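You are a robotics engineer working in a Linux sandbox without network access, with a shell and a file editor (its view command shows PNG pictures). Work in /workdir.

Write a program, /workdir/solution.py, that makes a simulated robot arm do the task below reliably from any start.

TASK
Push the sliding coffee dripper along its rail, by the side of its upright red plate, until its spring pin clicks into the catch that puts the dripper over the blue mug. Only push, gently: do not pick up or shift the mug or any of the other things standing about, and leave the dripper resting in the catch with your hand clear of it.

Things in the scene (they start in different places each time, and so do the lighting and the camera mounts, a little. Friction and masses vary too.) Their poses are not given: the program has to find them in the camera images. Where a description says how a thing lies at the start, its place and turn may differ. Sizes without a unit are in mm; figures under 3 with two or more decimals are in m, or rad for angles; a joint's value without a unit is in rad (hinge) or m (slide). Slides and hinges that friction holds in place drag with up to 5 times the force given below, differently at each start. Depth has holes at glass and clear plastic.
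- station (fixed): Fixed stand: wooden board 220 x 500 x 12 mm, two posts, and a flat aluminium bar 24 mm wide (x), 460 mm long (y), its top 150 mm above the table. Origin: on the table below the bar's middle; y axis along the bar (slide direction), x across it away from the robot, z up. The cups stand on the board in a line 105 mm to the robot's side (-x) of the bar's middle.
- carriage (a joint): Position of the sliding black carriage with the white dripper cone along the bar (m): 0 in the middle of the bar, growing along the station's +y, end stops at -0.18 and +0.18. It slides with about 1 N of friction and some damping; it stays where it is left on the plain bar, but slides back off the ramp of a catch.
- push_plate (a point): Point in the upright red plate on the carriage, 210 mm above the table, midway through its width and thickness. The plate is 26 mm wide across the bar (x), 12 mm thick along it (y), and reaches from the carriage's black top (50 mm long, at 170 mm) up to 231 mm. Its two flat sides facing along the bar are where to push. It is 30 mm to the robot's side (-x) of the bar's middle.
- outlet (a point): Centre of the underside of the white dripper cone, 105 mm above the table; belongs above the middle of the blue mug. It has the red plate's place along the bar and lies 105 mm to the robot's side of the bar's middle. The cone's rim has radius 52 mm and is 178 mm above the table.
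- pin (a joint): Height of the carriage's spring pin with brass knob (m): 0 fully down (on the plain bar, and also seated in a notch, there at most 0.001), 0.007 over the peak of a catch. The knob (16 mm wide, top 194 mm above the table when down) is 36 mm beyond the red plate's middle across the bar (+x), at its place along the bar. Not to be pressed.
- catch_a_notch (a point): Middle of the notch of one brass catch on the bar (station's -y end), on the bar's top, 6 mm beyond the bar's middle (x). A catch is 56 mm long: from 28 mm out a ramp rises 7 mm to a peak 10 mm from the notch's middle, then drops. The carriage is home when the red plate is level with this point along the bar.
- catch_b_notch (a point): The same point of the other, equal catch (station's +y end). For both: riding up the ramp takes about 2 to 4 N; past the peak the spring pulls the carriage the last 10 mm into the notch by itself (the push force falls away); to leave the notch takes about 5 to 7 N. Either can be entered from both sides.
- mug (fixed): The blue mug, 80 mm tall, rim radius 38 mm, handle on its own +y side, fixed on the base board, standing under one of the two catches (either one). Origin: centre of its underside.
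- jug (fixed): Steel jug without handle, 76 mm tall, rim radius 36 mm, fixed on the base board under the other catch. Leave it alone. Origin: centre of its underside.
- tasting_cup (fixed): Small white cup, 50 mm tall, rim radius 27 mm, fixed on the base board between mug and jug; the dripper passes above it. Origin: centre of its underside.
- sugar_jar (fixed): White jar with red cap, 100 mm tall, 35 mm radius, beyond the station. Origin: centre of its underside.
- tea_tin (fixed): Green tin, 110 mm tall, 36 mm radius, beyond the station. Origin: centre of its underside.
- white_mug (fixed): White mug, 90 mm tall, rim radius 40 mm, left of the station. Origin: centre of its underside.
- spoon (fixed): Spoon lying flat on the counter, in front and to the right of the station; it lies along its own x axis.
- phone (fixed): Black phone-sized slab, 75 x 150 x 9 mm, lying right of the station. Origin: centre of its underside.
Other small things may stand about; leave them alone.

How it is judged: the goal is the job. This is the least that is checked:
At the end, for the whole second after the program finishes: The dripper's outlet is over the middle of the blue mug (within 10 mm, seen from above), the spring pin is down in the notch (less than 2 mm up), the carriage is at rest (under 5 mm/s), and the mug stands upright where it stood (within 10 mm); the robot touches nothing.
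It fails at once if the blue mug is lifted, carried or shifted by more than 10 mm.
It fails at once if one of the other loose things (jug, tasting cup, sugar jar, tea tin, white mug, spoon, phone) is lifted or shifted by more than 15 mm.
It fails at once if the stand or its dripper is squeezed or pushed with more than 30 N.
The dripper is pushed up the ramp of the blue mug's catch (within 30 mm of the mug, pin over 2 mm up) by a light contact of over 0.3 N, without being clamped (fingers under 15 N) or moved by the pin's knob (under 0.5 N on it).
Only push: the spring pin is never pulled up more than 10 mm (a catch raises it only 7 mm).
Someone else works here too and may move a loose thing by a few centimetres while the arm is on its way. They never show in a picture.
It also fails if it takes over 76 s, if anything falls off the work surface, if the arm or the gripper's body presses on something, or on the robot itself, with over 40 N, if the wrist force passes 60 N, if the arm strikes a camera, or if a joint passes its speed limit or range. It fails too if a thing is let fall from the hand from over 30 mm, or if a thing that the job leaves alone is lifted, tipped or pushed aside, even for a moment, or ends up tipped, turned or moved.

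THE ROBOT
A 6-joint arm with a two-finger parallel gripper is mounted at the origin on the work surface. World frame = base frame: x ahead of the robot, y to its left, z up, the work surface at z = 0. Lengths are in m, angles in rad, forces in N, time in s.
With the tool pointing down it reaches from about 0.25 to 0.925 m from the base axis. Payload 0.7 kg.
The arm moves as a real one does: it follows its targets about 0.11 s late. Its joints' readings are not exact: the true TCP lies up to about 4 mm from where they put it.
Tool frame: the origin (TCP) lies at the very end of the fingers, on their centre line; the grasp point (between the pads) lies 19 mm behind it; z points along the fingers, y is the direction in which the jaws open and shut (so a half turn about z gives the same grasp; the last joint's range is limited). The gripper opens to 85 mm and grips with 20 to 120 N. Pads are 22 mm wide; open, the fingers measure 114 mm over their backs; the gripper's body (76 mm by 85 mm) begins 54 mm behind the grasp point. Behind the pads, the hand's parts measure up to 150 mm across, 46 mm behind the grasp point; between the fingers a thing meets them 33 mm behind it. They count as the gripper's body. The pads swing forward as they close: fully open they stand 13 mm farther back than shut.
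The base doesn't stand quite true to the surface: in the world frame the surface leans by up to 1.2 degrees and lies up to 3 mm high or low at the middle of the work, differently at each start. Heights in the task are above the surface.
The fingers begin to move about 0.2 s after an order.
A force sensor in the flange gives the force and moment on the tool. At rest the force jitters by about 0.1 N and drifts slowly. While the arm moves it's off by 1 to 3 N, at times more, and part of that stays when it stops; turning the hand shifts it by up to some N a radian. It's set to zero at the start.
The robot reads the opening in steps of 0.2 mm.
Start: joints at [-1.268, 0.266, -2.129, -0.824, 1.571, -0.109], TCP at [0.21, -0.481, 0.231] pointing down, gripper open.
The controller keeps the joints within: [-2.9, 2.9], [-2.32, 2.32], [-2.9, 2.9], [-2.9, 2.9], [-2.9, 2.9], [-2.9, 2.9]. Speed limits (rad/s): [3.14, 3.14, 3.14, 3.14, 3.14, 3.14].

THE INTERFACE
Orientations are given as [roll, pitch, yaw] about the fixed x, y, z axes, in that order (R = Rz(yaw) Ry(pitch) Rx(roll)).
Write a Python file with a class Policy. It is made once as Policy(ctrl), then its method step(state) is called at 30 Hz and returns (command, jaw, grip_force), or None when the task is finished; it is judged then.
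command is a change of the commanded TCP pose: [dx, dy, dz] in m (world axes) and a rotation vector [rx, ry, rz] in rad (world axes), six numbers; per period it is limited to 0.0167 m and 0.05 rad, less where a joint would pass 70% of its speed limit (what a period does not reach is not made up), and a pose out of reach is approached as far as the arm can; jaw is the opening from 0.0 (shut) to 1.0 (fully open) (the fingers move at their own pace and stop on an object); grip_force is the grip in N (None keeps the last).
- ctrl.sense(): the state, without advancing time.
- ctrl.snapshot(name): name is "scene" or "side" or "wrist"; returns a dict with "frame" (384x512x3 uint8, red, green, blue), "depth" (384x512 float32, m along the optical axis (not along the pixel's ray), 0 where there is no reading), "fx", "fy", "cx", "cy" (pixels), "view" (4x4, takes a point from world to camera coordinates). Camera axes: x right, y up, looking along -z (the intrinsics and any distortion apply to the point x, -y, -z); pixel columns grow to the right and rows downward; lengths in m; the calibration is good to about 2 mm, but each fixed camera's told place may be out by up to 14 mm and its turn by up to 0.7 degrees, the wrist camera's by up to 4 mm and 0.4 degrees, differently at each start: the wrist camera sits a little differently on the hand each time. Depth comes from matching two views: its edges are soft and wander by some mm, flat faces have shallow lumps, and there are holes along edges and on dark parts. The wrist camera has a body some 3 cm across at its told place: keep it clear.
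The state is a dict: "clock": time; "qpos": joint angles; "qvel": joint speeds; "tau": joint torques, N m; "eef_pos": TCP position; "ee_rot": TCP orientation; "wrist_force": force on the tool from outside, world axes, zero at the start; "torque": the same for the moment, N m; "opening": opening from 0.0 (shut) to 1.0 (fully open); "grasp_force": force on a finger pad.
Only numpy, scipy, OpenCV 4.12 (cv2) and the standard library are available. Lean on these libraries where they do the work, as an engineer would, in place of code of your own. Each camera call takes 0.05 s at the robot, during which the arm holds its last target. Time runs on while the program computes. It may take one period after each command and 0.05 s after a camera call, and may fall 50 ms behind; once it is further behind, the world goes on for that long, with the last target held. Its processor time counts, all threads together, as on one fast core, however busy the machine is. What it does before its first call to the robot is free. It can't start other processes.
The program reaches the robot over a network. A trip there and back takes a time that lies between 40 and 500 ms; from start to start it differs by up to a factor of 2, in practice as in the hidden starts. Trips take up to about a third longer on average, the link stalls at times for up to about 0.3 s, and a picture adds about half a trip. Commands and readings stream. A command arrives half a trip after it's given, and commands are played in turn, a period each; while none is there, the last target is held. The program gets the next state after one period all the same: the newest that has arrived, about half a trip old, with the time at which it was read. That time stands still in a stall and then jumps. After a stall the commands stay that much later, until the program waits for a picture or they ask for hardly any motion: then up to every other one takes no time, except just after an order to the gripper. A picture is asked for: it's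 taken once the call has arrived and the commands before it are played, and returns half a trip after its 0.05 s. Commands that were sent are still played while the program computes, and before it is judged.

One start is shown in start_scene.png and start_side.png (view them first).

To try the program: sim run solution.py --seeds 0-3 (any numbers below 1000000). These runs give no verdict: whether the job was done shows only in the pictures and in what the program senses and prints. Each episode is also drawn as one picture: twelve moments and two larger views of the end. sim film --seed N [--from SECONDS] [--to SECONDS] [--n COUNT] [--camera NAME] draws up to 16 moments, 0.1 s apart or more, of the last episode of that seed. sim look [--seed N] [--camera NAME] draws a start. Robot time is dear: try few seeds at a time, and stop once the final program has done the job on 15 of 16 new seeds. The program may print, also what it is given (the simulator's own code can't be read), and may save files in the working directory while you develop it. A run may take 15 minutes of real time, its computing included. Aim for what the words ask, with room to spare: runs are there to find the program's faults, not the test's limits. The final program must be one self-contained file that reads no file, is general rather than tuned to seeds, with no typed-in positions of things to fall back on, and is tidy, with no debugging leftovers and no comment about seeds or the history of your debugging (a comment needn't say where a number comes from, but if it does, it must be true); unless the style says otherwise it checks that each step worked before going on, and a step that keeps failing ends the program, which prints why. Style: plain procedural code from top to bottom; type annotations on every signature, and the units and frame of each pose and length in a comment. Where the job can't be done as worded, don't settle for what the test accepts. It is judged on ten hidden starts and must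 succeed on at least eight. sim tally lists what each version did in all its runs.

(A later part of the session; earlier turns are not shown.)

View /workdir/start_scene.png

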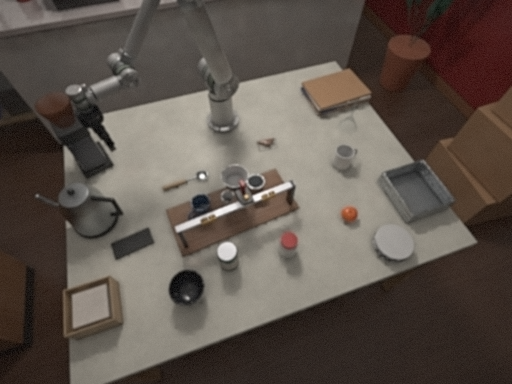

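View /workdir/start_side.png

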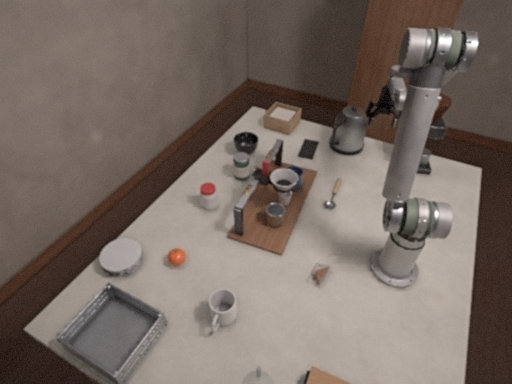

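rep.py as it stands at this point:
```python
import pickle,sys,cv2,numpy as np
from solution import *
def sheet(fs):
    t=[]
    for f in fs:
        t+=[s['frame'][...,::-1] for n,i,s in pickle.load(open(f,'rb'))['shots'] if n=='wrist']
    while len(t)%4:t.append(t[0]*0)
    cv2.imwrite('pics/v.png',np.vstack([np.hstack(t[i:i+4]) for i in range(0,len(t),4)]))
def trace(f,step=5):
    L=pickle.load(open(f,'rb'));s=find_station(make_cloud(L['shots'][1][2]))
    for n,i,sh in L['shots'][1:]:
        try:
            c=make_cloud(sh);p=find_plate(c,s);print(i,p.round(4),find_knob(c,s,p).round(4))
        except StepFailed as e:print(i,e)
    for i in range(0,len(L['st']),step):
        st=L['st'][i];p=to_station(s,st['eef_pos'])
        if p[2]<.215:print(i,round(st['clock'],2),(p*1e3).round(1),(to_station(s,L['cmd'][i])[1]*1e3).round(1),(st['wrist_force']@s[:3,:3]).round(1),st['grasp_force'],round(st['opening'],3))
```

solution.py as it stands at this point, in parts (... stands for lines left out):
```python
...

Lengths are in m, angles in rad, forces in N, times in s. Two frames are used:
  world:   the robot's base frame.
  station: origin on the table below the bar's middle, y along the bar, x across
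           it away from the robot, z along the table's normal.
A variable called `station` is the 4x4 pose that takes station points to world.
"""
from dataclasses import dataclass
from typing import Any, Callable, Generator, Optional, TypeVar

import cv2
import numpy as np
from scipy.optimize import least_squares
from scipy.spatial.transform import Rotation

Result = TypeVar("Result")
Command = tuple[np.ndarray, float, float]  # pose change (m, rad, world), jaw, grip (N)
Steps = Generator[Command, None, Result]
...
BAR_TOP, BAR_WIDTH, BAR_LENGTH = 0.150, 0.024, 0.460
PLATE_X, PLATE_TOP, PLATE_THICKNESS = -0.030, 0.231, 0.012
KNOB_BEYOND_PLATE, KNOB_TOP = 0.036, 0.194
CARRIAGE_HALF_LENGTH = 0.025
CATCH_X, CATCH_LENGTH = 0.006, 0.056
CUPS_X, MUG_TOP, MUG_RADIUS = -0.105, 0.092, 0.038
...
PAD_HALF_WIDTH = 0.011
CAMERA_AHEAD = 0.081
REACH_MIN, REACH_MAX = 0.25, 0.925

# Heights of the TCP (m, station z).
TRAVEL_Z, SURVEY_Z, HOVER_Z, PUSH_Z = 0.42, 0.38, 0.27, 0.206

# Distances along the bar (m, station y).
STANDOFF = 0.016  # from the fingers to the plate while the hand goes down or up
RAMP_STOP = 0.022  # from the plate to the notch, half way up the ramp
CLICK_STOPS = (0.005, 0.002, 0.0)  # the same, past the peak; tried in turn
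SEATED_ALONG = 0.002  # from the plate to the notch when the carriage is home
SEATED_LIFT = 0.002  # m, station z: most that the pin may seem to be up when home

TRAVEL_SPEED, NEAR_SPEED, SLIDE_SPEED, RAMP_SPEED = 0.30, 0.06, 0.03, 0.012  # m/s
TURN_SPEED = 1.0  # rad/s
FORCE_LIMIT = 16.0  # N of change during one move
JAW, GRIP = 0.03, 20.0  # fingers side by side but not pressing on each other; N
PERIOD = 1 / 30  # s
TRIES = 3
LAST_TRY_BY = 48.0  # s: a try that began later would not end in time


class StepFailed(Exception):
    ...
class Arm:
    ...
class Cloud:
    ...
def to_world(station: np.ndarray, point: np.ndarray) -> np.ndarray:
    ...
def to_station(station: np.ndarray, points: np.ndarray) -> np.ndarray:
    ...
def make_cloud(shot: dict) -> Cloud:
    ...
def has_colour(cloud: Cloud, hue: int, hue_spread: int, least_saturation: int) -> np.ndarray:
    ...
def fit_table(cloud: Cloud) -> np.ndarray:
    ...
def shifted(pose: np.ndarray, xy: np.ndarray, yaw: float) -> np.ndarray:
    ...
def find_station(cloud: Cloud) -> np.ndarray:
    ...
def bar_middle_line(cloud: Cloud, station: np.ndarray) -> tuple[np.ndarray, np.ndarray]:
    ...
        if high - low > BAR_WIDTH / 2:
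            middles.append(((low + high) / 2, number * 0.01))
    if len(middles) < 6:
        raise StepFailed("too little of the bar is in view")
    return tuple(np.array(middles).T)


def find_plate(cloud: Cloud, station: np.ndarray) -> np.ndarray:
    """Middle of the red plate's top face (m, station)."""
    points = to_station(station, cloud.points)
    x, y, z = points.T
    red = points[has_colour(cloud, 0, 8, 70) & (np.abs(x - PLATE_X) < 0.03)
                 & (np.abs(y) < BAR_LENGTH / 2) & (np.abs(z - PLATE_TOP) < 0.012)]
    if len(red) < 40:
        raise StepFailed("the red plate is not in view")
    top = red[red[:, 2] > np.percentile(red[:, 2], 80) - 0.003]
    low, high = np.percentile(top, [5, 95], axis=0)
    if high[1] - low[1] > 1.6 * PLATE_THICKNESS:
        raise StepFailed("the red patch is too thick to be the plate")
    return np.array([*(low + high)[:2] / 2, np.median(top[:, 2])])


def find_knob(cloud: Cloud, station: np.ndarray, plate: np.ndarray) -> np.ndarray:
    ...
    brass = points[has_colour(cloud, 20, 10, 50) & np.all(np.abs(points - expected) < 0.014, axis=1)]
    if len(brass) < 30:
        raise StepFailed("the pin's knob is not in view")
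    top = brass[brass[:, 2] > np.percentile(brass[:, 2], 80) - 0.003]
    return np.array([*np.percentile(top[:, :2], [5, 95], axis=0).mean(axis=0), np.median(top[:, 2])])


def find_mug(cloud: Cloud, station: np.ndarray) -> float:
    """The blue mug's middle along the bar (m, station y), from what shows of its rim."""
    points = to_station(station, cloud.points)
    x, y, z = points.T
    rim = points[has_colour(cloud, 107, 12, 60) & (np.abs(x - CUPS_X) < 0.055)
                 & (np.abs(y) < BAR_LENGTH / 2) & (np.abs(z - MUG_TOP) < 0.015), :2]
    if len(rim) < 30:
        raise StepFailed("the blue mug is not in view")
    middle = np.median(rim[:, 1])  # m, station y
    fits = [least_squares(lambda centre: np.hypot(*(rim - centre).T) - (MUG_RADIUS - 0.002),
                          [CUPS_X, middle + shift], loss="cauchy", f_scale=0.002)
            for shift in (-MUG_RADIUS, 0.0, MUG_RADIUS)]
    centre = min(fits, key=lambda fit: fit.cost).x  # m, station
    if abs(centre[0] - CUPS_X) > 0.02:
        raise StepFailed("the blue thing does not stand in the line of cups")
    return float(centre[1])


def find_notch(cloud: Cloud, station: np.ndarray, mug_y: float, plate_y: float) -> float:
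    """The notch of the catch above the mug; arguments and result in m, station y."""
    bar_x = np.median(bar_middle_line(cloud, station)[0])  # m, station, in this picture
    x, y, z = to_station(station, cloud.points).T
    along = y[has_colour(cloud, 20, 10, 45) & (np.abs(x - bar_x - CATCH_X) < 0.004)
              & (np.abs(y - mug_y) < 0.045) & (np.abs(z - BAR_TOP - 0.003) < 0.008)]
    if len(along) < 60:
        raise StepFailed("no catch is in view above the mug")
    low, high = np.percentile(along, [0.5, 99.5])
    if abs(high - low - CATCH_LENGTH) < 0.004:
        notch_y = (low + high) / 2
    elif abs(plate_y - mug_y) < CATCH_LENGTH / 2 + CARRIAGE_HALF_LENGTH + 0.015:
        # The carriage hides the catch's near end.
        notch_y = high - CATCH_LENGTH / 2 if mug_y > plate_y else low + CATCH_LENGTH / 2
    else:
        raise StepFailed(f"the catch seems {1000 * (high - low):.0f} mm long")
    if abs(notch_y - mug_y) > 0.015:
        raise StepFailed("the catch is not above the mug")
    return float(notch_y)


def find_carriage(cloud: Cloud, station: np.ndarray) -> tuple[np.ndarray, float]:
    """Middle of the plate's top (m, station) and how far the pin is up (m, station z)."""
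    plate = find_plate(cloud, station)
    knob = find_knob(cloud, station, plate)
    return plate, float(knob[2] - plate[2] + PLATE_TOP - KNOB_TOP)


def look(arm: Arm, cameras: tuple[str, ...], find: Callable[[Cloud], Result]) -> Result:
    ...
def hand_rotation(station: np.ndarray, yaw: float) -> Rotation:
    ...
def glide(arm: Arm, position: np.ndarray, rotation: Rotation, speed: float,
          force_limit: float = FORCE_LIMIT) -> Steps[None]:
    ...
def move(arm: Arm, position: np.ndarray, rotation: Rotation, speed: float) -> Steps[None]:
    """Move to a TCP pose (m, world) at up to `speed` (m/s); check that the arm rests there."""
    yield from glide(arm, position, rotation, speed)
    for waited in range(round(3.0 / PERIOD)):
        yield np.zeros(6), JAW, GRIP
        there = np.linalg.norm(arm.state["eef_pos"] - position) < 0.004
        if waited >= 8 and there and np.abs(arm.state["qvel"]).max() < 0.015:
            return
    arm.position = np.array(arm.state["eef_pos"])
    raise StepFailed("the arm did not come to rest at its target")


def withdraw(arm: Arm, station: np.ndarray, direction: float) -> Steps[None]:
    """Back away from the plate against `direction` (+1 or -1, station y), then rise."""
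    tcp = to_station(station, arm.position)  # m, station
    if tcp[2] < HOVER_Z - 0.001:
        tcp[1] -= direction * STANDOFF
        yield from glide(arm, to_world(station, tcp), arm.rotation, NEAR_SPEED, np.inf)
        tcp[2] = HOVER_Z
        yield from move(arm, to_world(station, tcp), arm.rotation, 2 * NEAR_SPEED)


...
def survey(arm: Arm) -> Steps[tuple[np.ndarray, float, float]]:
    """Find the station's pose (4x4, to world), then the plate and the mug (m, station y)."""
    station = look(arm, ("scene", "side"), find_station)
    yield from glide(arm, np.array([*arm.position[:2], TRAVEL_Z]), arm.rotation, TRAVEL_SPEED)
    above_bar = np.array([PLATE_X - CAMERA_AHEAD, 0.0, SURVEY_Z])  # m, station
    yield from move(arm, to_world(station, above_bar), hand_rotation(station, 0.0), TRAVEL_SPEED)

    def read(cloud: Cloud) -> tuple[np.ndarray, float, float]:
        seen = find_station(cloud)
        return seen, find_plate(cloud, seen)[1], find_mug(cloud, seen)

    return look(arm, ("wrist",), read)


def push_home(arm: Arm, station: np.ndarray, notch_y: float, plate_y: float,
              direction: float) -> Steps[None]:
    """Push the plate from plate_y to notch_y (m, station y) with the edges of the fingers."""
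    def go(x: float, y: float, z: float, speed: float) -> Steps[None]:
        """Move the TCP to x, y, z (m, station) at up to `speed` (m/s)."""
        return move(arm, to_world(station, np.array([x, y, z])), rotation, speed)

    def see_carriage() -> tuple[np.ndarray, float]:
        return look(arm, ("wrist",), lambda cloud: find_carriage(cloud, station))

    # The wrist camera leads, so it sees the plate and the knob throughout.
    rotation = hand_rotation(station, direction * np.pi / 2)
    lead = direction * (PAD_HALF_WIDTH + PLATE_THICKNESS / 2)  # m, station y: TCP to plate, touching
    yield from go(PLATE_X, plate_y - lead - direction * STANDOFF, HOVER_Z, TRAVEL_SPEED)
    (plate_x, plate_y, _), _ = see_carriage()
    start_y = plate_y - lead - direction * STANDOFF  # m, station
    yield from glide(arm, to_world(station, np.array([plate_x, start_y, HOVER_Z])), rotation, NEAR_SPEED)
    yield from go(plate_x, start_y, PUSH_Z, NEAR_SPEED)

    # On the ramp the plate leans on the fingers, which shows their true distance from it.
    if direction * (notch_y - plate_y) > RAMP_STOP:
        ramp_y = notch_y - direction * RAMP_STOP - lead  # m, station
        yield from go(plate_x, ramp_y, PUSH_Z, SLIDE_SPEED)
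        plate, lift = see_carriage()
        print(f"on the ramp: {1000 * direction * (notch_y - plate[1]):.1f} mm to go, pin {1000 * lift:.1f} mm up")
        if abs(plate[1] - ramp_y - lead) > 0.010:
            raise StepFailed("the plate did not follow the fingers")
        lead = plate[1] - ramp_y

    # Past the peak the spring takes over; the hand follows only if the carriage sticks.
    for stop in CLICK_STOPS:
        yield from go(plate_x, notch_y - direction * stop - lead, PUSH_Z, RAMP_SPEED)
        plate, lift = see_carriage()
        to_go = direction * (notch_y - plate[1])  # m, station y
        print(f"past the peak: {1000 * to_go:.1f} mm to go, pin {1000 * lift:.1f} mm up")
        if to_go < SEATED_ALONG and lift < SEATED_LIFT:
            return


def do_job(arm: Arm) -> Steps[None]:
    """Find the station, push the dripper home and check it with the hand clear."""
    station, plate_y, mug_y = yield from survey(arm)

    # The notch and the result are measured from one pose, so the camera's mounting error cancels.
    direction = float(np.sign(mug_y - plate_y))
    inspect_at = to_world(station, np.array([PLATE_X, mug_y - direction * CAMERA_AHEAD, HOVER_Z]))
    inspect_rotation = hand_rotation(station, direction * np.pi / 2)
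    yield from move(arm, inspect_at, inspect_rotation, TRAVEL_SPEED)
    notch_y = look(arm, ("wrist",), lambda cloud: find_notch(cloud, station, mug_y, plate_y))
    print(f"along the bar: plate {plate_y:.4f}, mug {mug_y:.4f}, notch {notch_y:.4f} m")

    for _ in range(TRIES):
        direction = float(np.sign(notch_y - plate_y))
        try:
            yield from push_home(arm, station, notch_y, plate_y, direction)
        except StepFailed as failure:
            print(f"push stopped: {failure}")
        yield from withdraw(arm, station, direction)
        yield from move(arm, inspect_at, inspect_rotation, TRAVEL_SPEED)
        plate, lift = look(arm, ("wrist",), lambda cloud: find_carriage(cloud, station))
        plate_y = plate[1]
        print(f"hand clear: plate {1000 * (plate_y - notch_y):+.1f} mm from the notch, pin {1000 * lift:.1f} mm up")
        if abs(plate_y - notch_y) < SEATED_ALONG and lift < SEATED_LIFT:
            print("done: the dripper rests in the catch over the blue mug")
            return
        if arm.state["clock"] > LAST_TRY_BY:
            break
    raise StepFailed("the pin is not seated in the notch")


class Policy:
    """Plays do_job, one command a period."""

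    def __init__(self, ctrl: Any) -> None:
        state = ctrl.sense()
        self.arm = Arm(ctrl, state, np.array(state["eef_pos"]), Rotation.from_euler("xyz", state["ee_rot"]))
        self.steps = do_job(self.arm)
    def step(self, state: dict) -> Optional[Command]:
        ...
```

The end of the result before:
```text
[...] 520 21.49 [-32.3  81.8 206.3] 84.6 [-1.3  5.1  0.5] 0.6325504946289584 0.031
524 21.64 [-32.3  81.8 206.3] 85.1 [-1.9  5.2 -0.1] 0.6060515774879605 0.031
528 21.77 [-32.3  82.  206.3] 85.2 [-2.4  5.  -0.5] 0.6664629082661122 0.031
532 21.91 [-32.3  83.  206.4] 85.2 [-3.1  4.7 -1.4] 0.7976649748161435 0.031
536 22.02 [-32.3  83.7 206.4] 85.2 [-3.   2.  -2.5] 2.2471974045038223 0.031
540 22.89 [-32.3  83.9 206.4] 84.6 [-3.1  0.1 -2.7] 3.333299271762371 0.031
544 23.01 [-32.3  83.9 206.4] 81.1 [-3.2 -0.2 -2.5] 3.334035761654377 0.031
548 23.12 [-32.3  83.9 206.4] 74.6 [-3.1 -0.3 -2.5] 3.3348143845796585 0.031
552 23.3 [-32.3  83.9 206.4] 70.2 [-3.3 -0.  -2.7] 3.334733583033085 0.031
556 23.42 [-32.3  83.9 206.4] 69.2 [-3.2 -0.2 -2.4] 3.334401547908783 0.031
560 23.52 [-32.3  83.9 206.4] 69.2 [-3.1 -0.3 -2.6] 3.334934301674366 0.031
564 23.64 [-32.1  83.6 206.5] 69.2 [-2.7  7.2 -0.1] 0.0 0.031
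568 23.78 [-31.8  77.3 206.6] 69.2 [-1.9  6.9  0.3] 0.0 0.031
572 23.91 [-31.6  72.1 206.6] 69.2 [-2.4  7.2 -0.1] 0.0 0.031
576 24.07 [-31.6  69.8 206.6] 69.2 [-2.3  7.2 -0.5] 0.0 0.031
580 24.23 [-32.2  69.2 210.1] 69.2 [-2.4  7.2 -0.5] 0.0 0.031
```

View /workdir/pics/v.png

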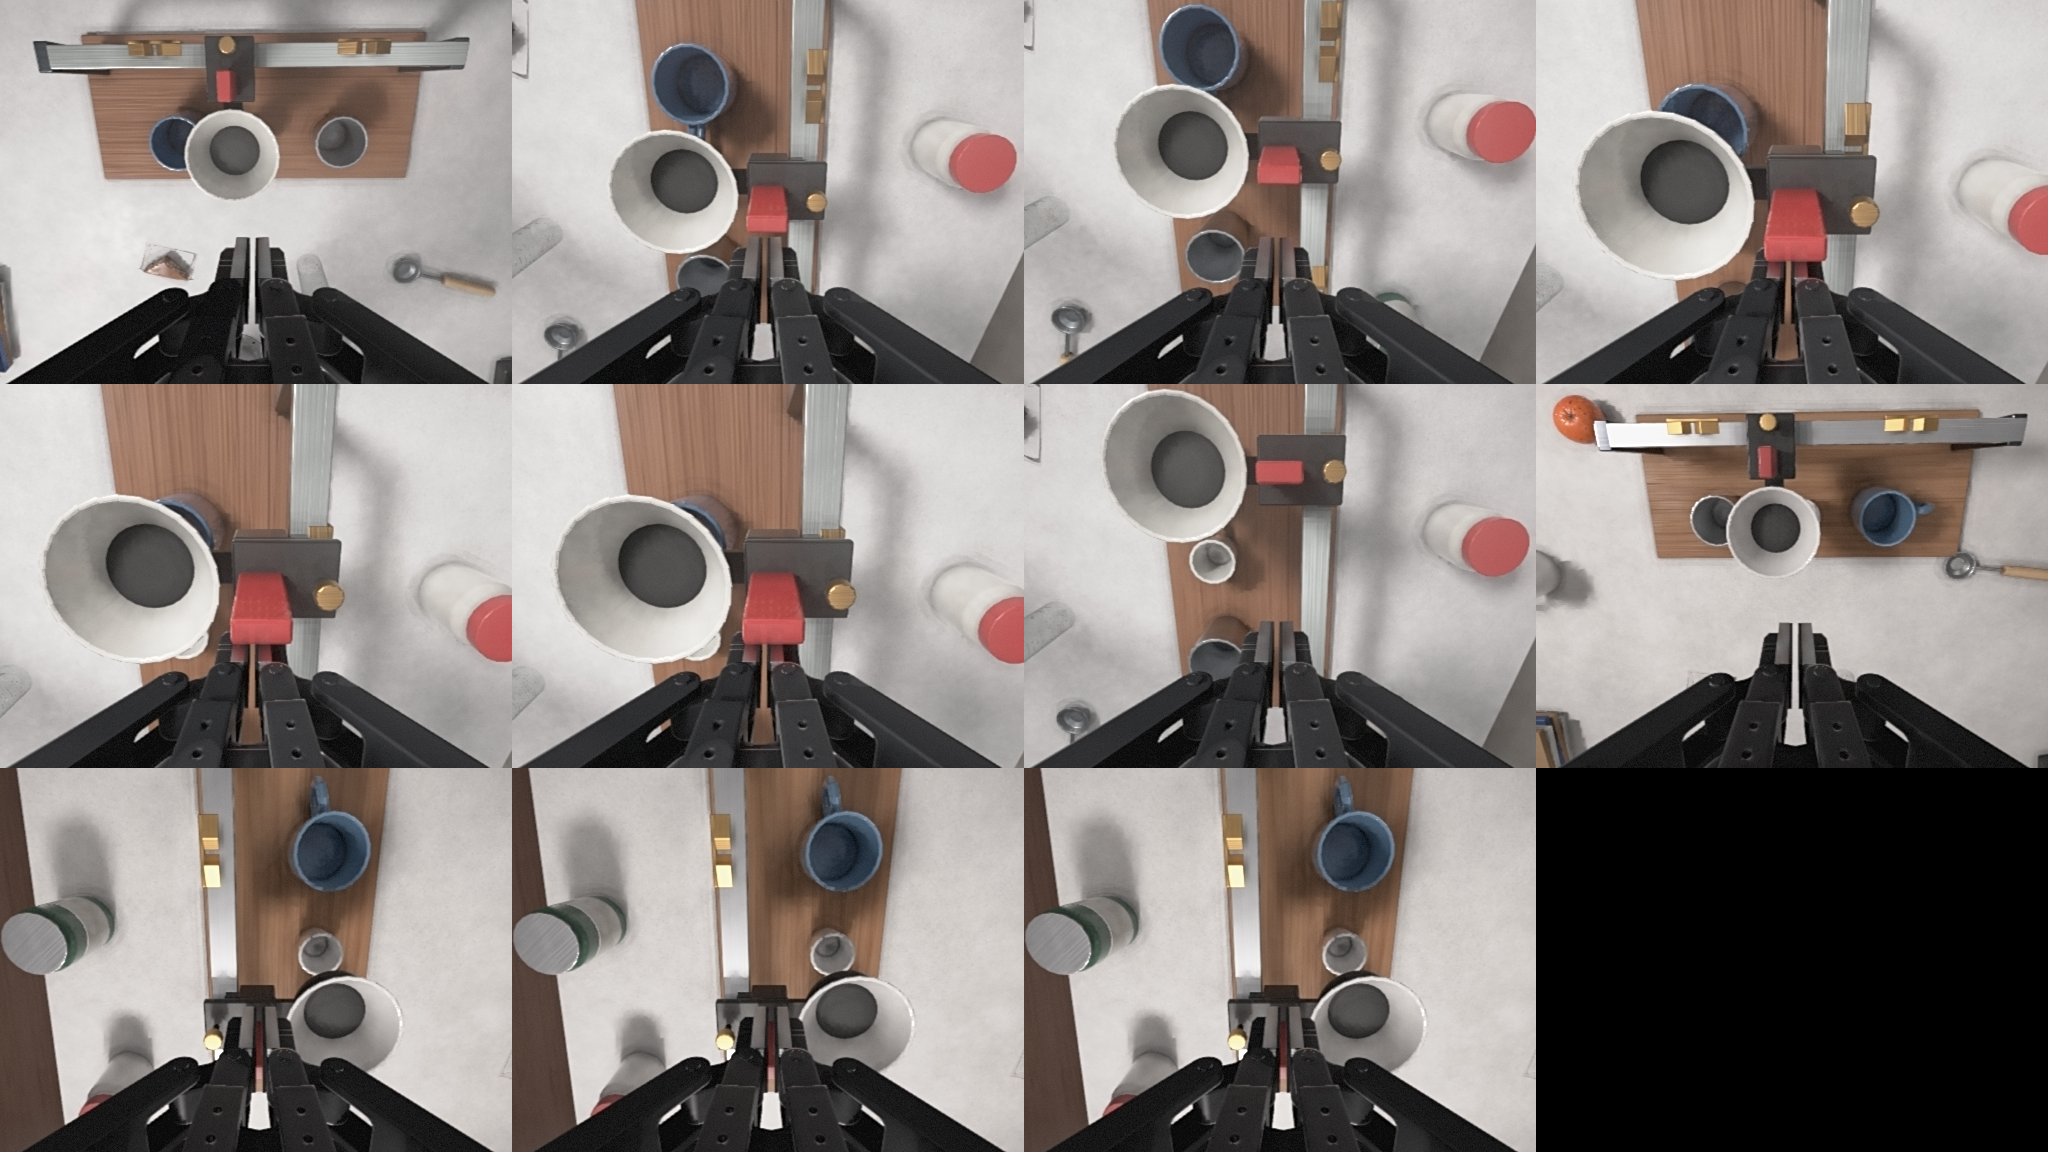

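```bash
cd /workdir; python3 - <<'E'
import pickle,numpy as np,cv2
np.set_printoptions(linewidth=200)
for f,col,r in(('data/r_20895.pkl',210,range(40,126,2)),('data/r_24200.pkl',304,range(44,130,2))):
    s=pickle.load(open(f,'rb'))['shots'][2][2];hsv=cv2.cvtColor(cv2.blur(s['frame'],(3,3)),cv2.COLOR_RGB2HSV)
    for i in r:print(i,s['frame'][i,col],hsv[i,col],s['depth'][i,col].round(4))
    if col==210:print(s['frame'][273,212],hsv[273,212])
E
```

```text
40 [153 151 152] [165   3 150] 0.2427
42 [153 150 149] [  8   7 152] 0.2425
44 [158 151 144] [ 14  25 153] 0.2437
46 [120 103  82] [ 17  72 135] 0.2444
48 [145 119  85] [ 17 105 141] 0.2435
50 [145 117  79] [ 17 117 144] 0.2451
52 [140 111  73] [ 17 121 141] 0.2446
54 [140 111  73] [ 17 121 141] 0.2439
56 [142 112  75] [ 17 120 142] 0.244
58 [142 113  75] [ 17 120 142] 0.2434
60 [143 114  76] [ 17 120 142] 0.2434
62 [143 114  76] [ 17 120 142] 0.245
64 [143 113  75] [ 17 121 143] 0.2442
66 [146 115  75] [ 17 126 144] 0.2444
68 [146 115  68] [ 18 131 154] 0.2433
70 [255 225 167] [ 19  98 228] 0.2448
72 [224 188 124] [ 19 107 233] 0.2433
74 [228 188 125] [ 19 116 225] 0.2469
76 [232 191 129] [ 18 116 226] 0.2478
78 [228 187 128] [ 18 113 223] 0.2506
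80 [222 187 141] [ 17  98 209] 0.2516
82 [148 126 100] [ 16  79 159] 0.2531
84 [145 130 116] [ 14  55 148] 0.2544
86 [127 104  83] [ 14  84 134] 0.2534
88 [134 101  68] [ 15 124 134] 0.2539
90 [140 102  64] [ 15 137 140] 0.2516
92 [137  99  60] [ 15 144 135] 0.2518
94 [127  91  51] [ 16 156 126] 0.2513
96 [132 102  58] [ 18 119 156] 0.2506
98 [255 254 211] [ 25  54 242] 0.25
100 [253 249 211] [ 27  41 253] 0.252
102 [247 246 212] [ 29  37 248] 0.2518
104 [247 246 212] [ 29  36 247] 0.253
106 [247 247 212] [ 29  37 248] 0.2546
108 [248 247 211] [ 29  38 248] 0.2556
110 [248 247 209] [ 29  40 248] 0.2555
112 [248 247 208] [ 29  41 248] 0.2587
114 [249 247 207] [ 29  43 249] 0.2607
116 [252 248 208] [ 27  44 252] 0.2609
118 [255 250 219] [ 25  39 235] 0.2616
120 [173 166 152] [ 20  31 182] 0.2625
122 [177 172 169] [ 13  13 178] 0.2622
124 [179 176 175] [  6   7 179] 0.2634
[246 244 195] [ 29  52 248]
44 [151 152 149] [ 30   5 155] 0.2414
46 [152 151 146] [ 21  12 155] 0.2422
48 [155 145 133] [ 17  39 151] 0.2426
50 [159 137 112] [ 16  77 153] 0.2425
52 [168 139 106] [ 16  94 165] 0.2417
54 [167 137 102] [ 16  99 167] 0.2414
56 [169 139 104] [ 16  99 167] 0.2417
58 [170 140 105] [ 16  99 167] 0.242
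60 [171 140 105] [ 16 100 168] 0.2421
62 [169 138 103] [ 16 101 167] 0.2417
64 [169 138 103] [ 16 100 168] 0.2409
66 [173 141 106] [ 16 101 169] 0.2417
68 [173 141 106] [ 16 101 170] 0.2418
70 [172 140 105] [ 16 100 171] 0.2417
72 [175 144 111] [ 16  93 172] 0.2418
74 [144 116  88] [ 15  98 145] 0.244
76 [118  92  69] [ 14 106 116] 0.2443
78 [119  93  72] [ 13 102 117] 0.2442
80 [115  88  67] [ 13 102 120] 0.2473
82 [123  96  76] [ 13  95 121] 0.2498
84 [115  96  80] [ 13  73 123] 0.2501
86 [152 141 131] [ 15  38 147] 0.2509
88 [155 145 135] [ 14  34 156] 0.2514
90 [121 104  88] [ 15  64 132] 0.2511
92 [127 102  80] [ 14  93 126] 0.2503
94 [131 104  80] [ 14 100 130] 0.2492
96 [130 102  78] [ 14 103 129] 0.2489
98 [130 103  78] [ 14 104 128] 0.2495
100 [139 111  84] [ 14  97 142] 0.2474
102 [146 118  90] [ 15  93 150] 0.2485
104 [140 114  86] [ 15  97 140] 0.2508
106 [139 114  87] [ 15  95 139] 0.2498
108 [136 111  86] [ 16  93 137] 0.2514
110 [135 110  85] [ 15  94 135] 0.2518
112 [135 111  86] [ 15  94 133] 0.2553
114 [134 110  85] [ 15  92 133] 0.2544
116 [130 107  82] [ 16  92 133] 0.2565
118 [133 110  86] [ 16  92 133] 0.2562
120 [130 109  86] [ 16  86 130] 0.2579
122 [124 109  92] [ 15  64 131] 0.2588
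124 [179 172 163] [ 16  26 165] 0.2602
126 [180 178 173] [ 19  11 179] 0.2614
128 [180 179 175] [ 20   9 179] 0.2621
```

```bash
cd /workdir; python3 - <<'E'
s=open('solution.py').read()
def rep(a,b):
    global s
    assert s.count(a)==1,a
    s=s.replace(a,b)
def between(a,b,new):
    global s
    i=s.index(a);j=s.index(b,i);s=s[:i]+new+s[j:]
between("CLICK_STOPS =","SEATED_ALONG","""CLICK_SHORT = 0.004  # the same, well past the peak, where the spring should take over
HOME_ENOUGH = 0.001  # the same, where pushing ends
""")
rep("FORCE_LIMIT = 16.0","FORCE_LIMIT = 18.0")
rep("TRIES = 3\n","TRIES, NUDGES = 3, 5\n")
rep("STANDOFF = 0.016","VIEW_STEP = 0.035  # between two viewpoints, to get out of a glare\nSTANDOFF = 0.016")
between("def find_plate","def find_mug",'''def find_carriage(cloud: Cloud, station: np.ndarray) -> tuple[float, float, float]:
    """The red plate's x and y (m, station) and how far the pin is up (m, station z).

    y is read off the pin's knob, which is level with the plate and clear of the fingers.
    """
    points = to_station(station, cloud.points)  # m, station
    x, y, z = points.T
    red = points[has_colour(cloud, 0, 8, 50) & (np.abs(x - PLATE_X) < 0.03)
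                 & (np.abs(y) < BAR_LENGTH / 2) & (np.abs(z - PLATE_TOP) < 0.012)]
    if len(red) < 40:
        raise StepFailed("the red plate is not in view")
    plate = middle_of_top(red)  # m, station
    pin_down = plate + [KNOB_BEYOND_PLATE, 0.0, KNOB_TOP - PLATE_TOP]  # m, station: the knob's top
    glare = cloud.hsv[:, 2] > 235
    brass = points[(has_colour(cloud, 22, 12, 40) | glare)
                   & np.all(np.abs(points - pin_down) < 0.015, axis=1)]
    if len(brass) < 30:
        raise StepFailed("the pin's knob is not in view")
    knob = middle_of_top(brass)  # m, station
    return float(plate[0]), float(knob[1]), float(knob[2] - pin_down[2])


def middle_of_top(points: np.ndarray) -> np.ndarray:
    """Middle of the flat top face of a thing, from its points (both m, station)."""
    top = points[points[:, 2] > np.percentile(points[:, 2], 80) - 0.003]
    return np.array([*np.percentile(top[:, :2], [5, 95], axis=0).mean(axis=0), np.median(top[:, 2])])


''')
between("    along = y[has_colour","        notch_y = (low",'''    on_top = (np.abs(y - mug_y) < 0.045) & (np.abs(z - BAR_TOP - 0.003) < 0.008)
    bare = cloud.hsv[on_top & (np.abs(x - bar_x + CATCH_X) < 0.003), 1]  # saturation of aluminium
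    if len(bare) < 60:
        raise StepFailed("the bar is not in view above the mug")
    brass = has_colour(cloud, 22, 12, int(np.median(bare)) + 20)
    along = y[brass & on_top & (np.abs(x - bar_x - CATCH_X) < 0.004)]  # m, station y
    if len(along) < 60:
        raise StepFailed("no catch is in view above the mug")
    low, high = np.percentile(along, [1.5, 98.5])
    if abs(high - low - CATCH_LENGTH) < 0.003:
''')
between("def find_carriage(cloud: Cloud, station: np.ndarray) -> tuple[np.ndarray, float]","def look(","")
rep("position) < 0.004","position) < 0.006")
rep("""    arm.position = np.array(arm.state["eef_pos"])
    raise StepFailed("the arm did""","""    raise StepFailed("the arm did""")
rep("def withdraw(",'''def look_from(arm: Arm, position: np.ndarray, rotation: Rotation, step: float,
              find: Callable[[Cloud], Result]) -> Steps[Result]:
    """Read a wrist picture from a TCP pose (m, world); failing that, shift by `step` (m, tool x)."""
    reason = ""
    for attempt in range(TRIES):
        yield from move(arm, position + rotation.apply([attempt * step, 0.0, 0.0]), rotation, TRAVEL_SPEED)
        try:
            return find(make_cloud(arm.ctrl.snapshot("wrist")))
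        except StepFailed as failure:
            reason = str(failure)
    raise StepFailed(reason)


def withdraw(''')
between("    above_bar = ","class Policy",'''
    def read(cloud: Cloud) -> tuple[np.ndarray, float, float]:
        seen = find_station(cloud)
        return seen, find_carriage(cloud, seen)[1], find_mug(cloud, seen)

    above_bar = to_world(station, np.array([PLATE_X - CAMERA_AHEAD, 0.0, SURVEY_Z]))  # m, world
    return (yield from look_from(arm, above_bar, hand_rotation(station, 0.0), VIEW_STEP, read))


def push_home(arm: Arm, station: np.ndarray, notch_y: float, plate_y: float,
              direction: float) -> Steps[None]:
    """Push the plate from plate_y to notch_y (m, station y) with the edges of the fingers."""
    # The wrist camera leads, so it sees the plate and the knob throughout.
    rotation = hand_rotation(station, direction * np.pi / 2)
    reach = PAD_HALF_WIDTH + PLATE_THICKNESS / 2  # m, station y: from the TCP to a plate it touches
    read = partial(find_carriage, station=station)

    # Look again from close above, then go down behind the plate.
    tcp = np.array([PLATE_X, plate_y - direction * (reach + STANDOFF), HOVER_Z])  # m, station
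    plate_x, plate_y, _ = yield from look_from(arm, to_world(station, tcp), rotation, -VIEW_STEP, read)
    to_go = direction * (notch_y - plate_y)  # m, station y
    if to_go < 0:
        raise StepFailed("the plate is on the other side of the notch")
    tcp[:2] = plate_x, plate_y - direction * (reach + STANDOFF)
    yield from glide(arm, to_world(station, tcp), rotation, NEAR_SPEED)
    tcp[2] = PUSH_Z
    yield from move(arm, to_world(station, tcp), rotation, NEAR_SPEED)

    # Slide the carriage onto the ramp; if it is nearer than that, stop just short of it.
    tcp[1] += direction * (STANDOFF + max(to_go - RAMP_STOP, -0.003))
    yield from move(arm, to_world(station, tcp), rotation, SLIDE_SPEED)

    # Advancing by no more than the distance seen to be left cannot push past the notch.
    # Beyond the peak the spring takes over; the hand follows only if the carriage sticks.
    for _ in range(NUDGES):
        _, plate_y, lift = look(arm, ("wrist",), read)
        to_go = direction * (notch_y - plate_y)
        print(f"pushing: {1000 * to_go:.1f} mm to go, pin {1000 * lift:.1f} mm up")
        if to_go < HOME_ENOUGH:
            return
        if to_go > CATCH_LENGTH:
            raise StepFailed("the plate did not follow the fingers")
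        advance = to_go - CLICK_SHORT if to_go > 2 * CLICK_SHORT else to_go  # m, station y
        tcp[1] = to_station(station, arm.state["eef_pos"])[1] + direction * advance
        yield from move(arm, to_world(station, tcp), rotation, RAMP_SPEED)


def do_job(arm: Arm) -> Steps[None]:
    """Find the station, push the dripper home and check it with the hand clear."""
    station, plate_y, mug_y = yield from survey(arm)

    # The hand keeps one orientation from here on, so the camera's mounting error cancels.
    direction = float(np.sign(mug_y - plate_y))  # +1 or -1, station y
    rotation = hand_rotation(station, direction * np.pi / 2)
    above_catch = to_world(station, np.array([PLATE_X, mug_y - direction * CAMERA_AHEAD, HOVER_Z]))  # m, world
    notch_y = yield from look_from(arm, above_catch, rotation, VIEW_STEP,
                                   partial(find_notch, station=station, mug_y=mug_y, plate_y=plate_y))
    print(f"along the bar: plate {plate_y:.4f}, mug {mug_y:.4f}, notch {notch_y:.4f} m")

    for _ in range(TRIES):
        direction = float(np.sign(notch_y - plate_y))
        try:
            yield from push_home(arm, station, rotation, notch_y, plate_y, direction)
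        except StepFailed as failure:
            print(f"push stopped: {failure}")
        yield from withdraw(arm, station, direction)
        _, plate_y, lift = yield from look_from(arm, above_catch, rotation, -2 * VIEW_STEP,
                                                partial(find_carriage, station=station))
        print(f"hand clear: plate {1000 * (plate_y - notch_y):+.1f} mm from the notch, "
              f"pin {1000 * lift:.1f} mm up")
        if abs(plate_y - notch_y) < SEATED_ALONG and lift < SEATED_LIFT:
            print("done: the dripper rests in the catch over the blue mug")
            return
        if arm.state["clock"] > LAST_TRY_BY:
            break
    raise StepFailed("the pin is not seated in the notch")


''')
rep('''def push_home(arm: Arm, station: np.ndarray, notch_y: float, plate_y: float,
              direction: float) -> Steps[None]:
    """Push the plate from plate_y to notch_y (m, station y) with the edges of the fingers."""
    # The wrist camera leads, so it sees the plate and the knob throughout.
    rotation = hand_rotation(station, direction * np.pi / 2)
''','''def push_home(arm: Arm, station: np.ndarray, rotation: Rotation, notch_y: float, plate_y: float,
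              direction: float) -> Steps[None]:
    """Push the plate from plate_y to notch_y (m, station y) with the edges of the fingers."""
''')
# the camera has to lead in whichever direction is pushed
rep('''def push_home(arm: Arm, station: np.ndarray, rotation: Rotation, notch_y: float, plate_y: float,
              direction: float) -> Steps[None]:
    """Push the plate from plate_y to notch_y (m, station y) with the edges of the fingers."""
''','''def push_home(arm: Arm, station: np.ndarray, rotation: Rotation, notch_y: float, plate_y: float,
              direction: float) -> Steps[None]:
    """Push the plate from plate_y to notch_y (m, station y) with the edges of the fingers.

    `rotation` (tool to world) has the camera leading in `direction` (+1 or -1, station y).
    """
''')
between("    # The hand keeps one orientation","        try:\n            yield from push_home",'''    for _ in range(TRIES):
        # The hand keeps one orientation through a try, so the camera's mounting error cancels.
XX
''')
open('/tmp/s.py','w').write(s)
E
grep -n "XX" -B8 -A25 /tmp/s.py
```

```text
373-
374-
375-def do_job(arm: Arm) -> Steps[None]:
376-    """Find the station, push the dripper home and check it with the hand clear."""
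377-    station, plate_y, mug_y = yield from survey(arm)
378-
379-    for _ in range(TRIES):
380-        # The hand keeps one orientation through a try, so the camera's mounting error cancels.
381:XX
382-        try:
383-            yield from push_home(arm, station, rotation, notch_y, plate_y, direction)
384-        except StepFailed as failure:
385-            print(f"push stopped: {failure}")
386-        yield from withdraw(arm, station, direction)
387-        _, plate_y, lift = yield from look_from(arm, above_catch, rotation, -2 * VIEW_STEP,
388-                                                partial(find_carriage, station=station))
389-        print(f"hand clear: plate {1000 * (plate_y - notch_y):+.1f} mm from the notch, "
390-              f"pin {1000 * lift:.1f} mm up")
391-        if abs(plate_y - notch_y) < SEATED_ALONG and lift < SEATED_LIFT:
392-            print("done: the dripper rests in the catch over the blue mug")
393-            return
394-        if arm.state["clock"] > LAST_TRY_BY:
395-            break
396-    raise StepFailed("the pin is not seated in the notch")
397-
398-
399-class Policy:
400-    """Plays do_job, one command a period."""
401-
402-    def __init__(self, ctrl: Any) -> None:
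403-        state = ctrl.sense()
404-        self.arm = Arm(ctrl, state, np.array(state["eef_pos"]), Rotation.from_euler("xyz", state["ee_rot"]))
405-        self.steps = do_job(self.arm)
406-
```

```bash
cd /workdir; python3 - <<'E'
s=open('/tmp/s.py').read()
i=s.index("    for _ in range(TRIES):\n        # The hand keeps");j=s.index("XX\n")+3
s=s[:i]+'''    # The hand keeps one orientation from here on, so the camera's mounting error cancels.
    direction = float(np.sign(mug_y - plate_y))  # +1 or -1, station y
    rotation = hand_rotation(station, direction * np.pi / 2)  # tool to world
    above_catch = to_world(station, np.array([PLATE_X, mug_y - direction * CAMERA_AHEAD, HOVER_Z]))  # m, world
    notch_y = yield from look_from(arm, above_catch, rotation, VIEW_STEP,
                                   partial(find_notch, station=station, mug_y=mug_y, plate_y=plate_y))
    print(f"along the bar: plate {plate_y:.4f}, mug {mug_y:.4f}, notch {notch_y:.4f} m")

    for _ in range(TRIES):
'''+s[j:]
s=s.replace("from dataclasses import dataclass\n","from dataclasses import dataclass\nfrom functools import partial\n")
s=s.replace("above_catch, rotation, -2 * VIEW_STEP,","above_catch, rotation, VIEW_STEP,")
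s=s.replace('''    if to_go < 0:
        raise StepFailed("the plate is on the other side of the notch")
''','')
s=s.replace('''        if arm.state["clock"] > LAST_TRY_BY:''','''        if direction * (notch_y - plate_y) < 0:
            raise StepFailed("the plate has passed the notch's middle and the pin is not seated")
        if arm.state["clock"] > LAST_TRY_BY:''')
open('solution.py','w').write(s)
E
sed -i 's/p=find_plate(c,s);print(i,p.round(4),find_knob(c,s,p).round(4))/print(i,np.round(find_carriage(c,s),4))/' rep.py
python3 - <<'E'
import sys;sys.path.insert(0,'/workdir')
from rep import *
for f in('data/r_20895.pkl','data/r_24200.pkl'):
    L=pickle.load(open(f,'rb'));c=make_cloud(L['shots'][1][2]);s=find_station(c);m=find_mug(c,s);p=find_carriage(c,s)
    print(m,p,[find_notch(make_cloud(L['shots'][k][2]),s,m,p[1]) for k in(1,2)])
trace(f,10000)
E
cat solution.py logger.txt > dev.py; sim run dev.py --seeds 2-5
```

```text
-0.108709393984822 (-0.02996734783267814, 0.03651924806355225, -0.0001703998120080874) [-0.10996696821697127, -0.10808677883432352]
0.10285508054646872 (-0.029747444130106993, 0.0228096222528361, -0.0002760021090115472) [0.10447157262259535, 0.0987289316844608]
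128 [-0.0297  0.0228 -0.0003]
211 [-0.0315  0.0182 -0.0001]
246 [-0.0319  0.0185 -0.0003]
429 [-0.0319  0.0743  0.0006]
508 [-0.0317  0.0984  0.0008]
538 [-0.0316  0.1002 -0.0005]
645 [-0.0316  0.0991 -0.0005]
seed 2: ran (29.04 s)
  peaks (forces smoothed over 0.04 s; joint_speed as a share of its limit): {'wrist_N': 4.8, 'joint_speed': 0.3}
  printed:
    along the bar: plate 0.0365, mug -0.1087, notch -0.1081 m
    pushing: 23.6 mm to go, pin 0.4 mm up
    pushing: -0.9 mm to go, pin -1.1 mm up
    hand clear: plate -0.0 mm from the notch, pin -0.1 mm up
    done: the dripper rests in the catch over the blue mug
    data/r_20895.pkl
seed 3: ran (27.17 s)
  peaks (forces smoothed over 0.04 s; joint_speed as a share of its limit): {'wrist_N': 9.69, 'joint_speed': 0.3}
  printed:
    along the bar: plate 0.0075, mug 0.1020, notch 0.1033 m
    pushing: 22.7 mm to go, pin 1.2 mm up
    pushing: 4.7 mm to go, pin 4.4 mm up
    pushing: 0.9 mm to go, pin 1.3 mm up
    hand clear: plate -1.8 mm from the notch, pin 1.5 mm up
    done: the dripper rests in the catch over the blue mug
    data/r_20669.pkl
seed 4: ran (25.07 s)
  peaks (forces smoothed over 0.04 s; joint_speed as a share of its limit): {'wrist_N': 7.08, 'joint_speed': 0.29}
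  printed:
    along the bar: plate 0.0039, mug 0.1228, notch 0.1233 m
    pushing: 21.1 mm to go, pin 2.0 mm up
    pushing: 0.7 mm to go, pin 0.8 mm up
    hand clear: plate -1.7 mm from the notch, pin 0.8 mm up
    done: the dripper rests in the catch over the blue mug
    data/r_21706.pkl
seed 5: ran (31.99 s)
  peaks (forces smoothed over 0.04 s; joint_speed as a share of its limit): {'wrist_N': 7.41, 'joint_speed': 0.3}
  printed:
    along the bar: plate 0.0293, mug -0.1230, notch -0.1279 m
    pushing: 18.2 mm to go, pin 3.0 mm up
    pushing: 3.7 mm to go, pin 3.0 mm up
    pushing: 0.7 mm to go, pin 0.5 mm up
    hand clear: plate +1.6 mm from the notch, pin 0.7 mm up
    done: the dripper rests in the catch over the blue mug
    data/r_21016.pkl
seed 2 drawn, picture: /workdir/pics/film_10_2.png
seed 3 drawn, picture: /workdir/pics/film_10_3.png
seed 4 drawn, picture: /workdir/pics/film_10_4.png
seed 5 drawn, picture: /workdir/pics/film_10_5.png
4 run
```

```bash
cd /workdir; python3 - <<'E'
from rep import *
t=[]
for f in ('20895','20669','21706','21016'):
    L=pickle.load(open('data/r_%s.pkl'%f,'rb'));s=find_station(make_cloud(L['shots'][1][2]));print(f)
    for n,i,sh in L['shots'][3:]:
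        c=make_cloud(sh);px,ky,l=find_carriage(c,s);P=to_station(s,c.points)
        m=(has_colour(c,22,12,40)|(c.hsv[:,2]>235))&np.all(abs(P-[px+.036,ky,.196])<.015,axis=1);K=P[m]
        top=K[K[:,2]>np.percentile(K[:,2],80)-.003]
        g=np.all(abs(P[:,:2]-[px+.036,ky])<.003,axis=1)&(P[:,2]>.185)
        print(i,round(ky*1e3,1),round(l*1e3,1),'tcp',(to_station(s,L['st'][i-1]['eef_pos'])[1:]*1e3).round(1),'ext',((np.percentile(top[:,:2],[1,99],axis=0)-[px+.036,ky]).T*1e3).round(1).ravel(),'z',round(np.median(P[g,2])*1e3,1))
        w=sh['view']@np.r_[to_world(s,np.array([px+.036,ky,.194])),1];u=int(sh['cx']+sh['fx']*w[0]/-w[2]);v=int(sh['cy']-sh['fy']*w[1]/-w[2])
        t.append(cv2.resize(sh['frame'][v-28:v+28,u-28:u+28,::-1],(280,280),interpolation=cv2.INTER_NEAREST))
    i0=L['shots'][4][1];last=None
    for st in L['st'][i0:]:
        p=to_station(s,st['eef_pos'])
        if p[2]<.21 and (last is None or abs(p[1]-last)>.0012): last=p[1];print('(%.1f %.1f)'%(p[1]*1e3,st['grasp_force']),end=' ')
    print()
while len(t)%6:t.append(t[0]*0)
cv2.imwrite('pics/v.png',np.vstack([np.hstack(t[i:i+6]) for i in range(0,len(t),6)]))
E
```

View /workdir/pics/v.png

```text
20895
252 39.2 -0.3 tcp [ 68.5 270.4] ext [-7.5  5.  -6.8  7.1] z 192.2
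499 -84.5 0.4 tcp [-68.3 206.5] ext [-7.3  5.6 -6.9  7.5] z 192.3
570 -109.0 -1.1 tcp [-88.1 207.1] ext [-7.9  5.3 -6.4  7.1] z 190.6
677 -108.1 -0.1 tcp [-27.8 270.9] ext [-7.8  4.8 -6.4  6.4] z 191.4
(-69.3 1.8) (-70.7 1.9) (-72.3 1.9) (-73.6 1.9) (-75.4 2.0) (-76.8 2.0) (-78.5 2.0) (-80.1 2.1) (-81.5 2.1) (-84.4 0.5) (-86.0 0.0) (-87.3 0.0) (-80.7 0.0) (-79.2 0.0) (-76.1 0.0) (-74.2 0.0) (-72.8 0.0) 
20669
237 7.4 -0.2 tcp [-25.8 270.5] ext [-7.2  5.  -6.7  6.5] z 193.9
431 80.6 1.2 tcp [ 61.7 205.2] ext [-7.1  6.2 -7.   6.6] z 195.8
496 98.6 4.4 tcp [ 79.7 205.7] ext [-7.   6.6 -7.7  6.7] z 198.9
529 102.4 1.3 tcp [ 83.3 206.4] ext [-6.7  6.4 -7.3  6.7] z 196.0
630 101.5 1.5 tcp [ 20.3 271.5] ext [-6.8  5.2 -6.4  6.1] z 195.4
(62.2 3.4) (63.7 3.5) (65.0 3.6) (67.2 3.6) (68.7 3.7) (70.2 3.7) (71.5 3.7) (72.9 3.8) (74.2 3.8) (75.5 3.2) (76.8 2.4) (78.3 1.2) (79.7 0.5) (81.0 0.6) (82.7 0.8) (84.1 0.8) (82.4 0.0) (80.9 0.0) (79.2 0.0) (77.4 0.0) (75.6 0.0) (73.9 0.0) (72.5 0.0) (70.8 0.0) (69.0 0.0) 
21706
234 3.3 -0.3 tcp [-28.7 270.4] ext [-6.7  6.1 -6.8  6.4] z 194.6
445 102.3 2.0 tcp [ 83.3 206.9] ext [-7.1  6.3 -7.1  6.3] z 197.4
507 122.6 0.8 tcp [100.8 206.4] ext [-7.   6.6 -7.4  7.2] z 196.1
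605 121.7 0.8 tcp [ 41.3 270.9] ext [-6.1  5.8 -6.9  6.6] z 195.6
(83.7 2.7) (85.1 2.8) (86.6 2.8) (88.1 2.8) (89.6 2.9) (91.2 2.9) (92.7 3.0) (94.0 3.0) (95.2 2.2) (97.0 1.1) (98.7 0.0) (99.9 0.0) (97.6 0.0) (96.0 0.0) (94.2 0.0) (92.7 0.0) (90.2 0.0) (88.8 0.0) (87.0 0.0) (84.9 0.0) 
21016
269 27.0 -0.1 tcp [ 60.9 270. ] ext [-7.2  4.7 -6.5  6.9] z 193.3
529 -109.8 3.0 tcp [-88.5 206.4] ext [-8.   6.  -6.4  7.4] z 196.3
586 -124.2 3.0 tcp [-102.4  207.2] ext [-7.7  5.3 -6.8  7.5] z 196.0
617 -127.2 0.5 tcp [-104.5  206.6] ext [-7.4  5.5 -6.8  7.4] z 193.6
728 -126.3 0.7 tcp [-42.1 271. ] ext [-7.3  5.3 -6.6  6.3] z 193.9
(-88.8 3.0) (-90.0 3.1) (-91.4 3.1) (-92.6 3.1) (-95.0 3.2) (-96.8 2.7) (-98.1 1.8) (-99.7 0.7) (-101.1 0.0) (-102.3 0.0) (-103.6 0.1) (-106.4 0.3) (-104.1 0.0) (-102.5 0.0) (-100.7 0.0) (-98.8 0.0) (-97.0 0.0) (-95.4 0.0) (-94.0 0.0) (-92.2 0.0) (-90.6 0.0)
```

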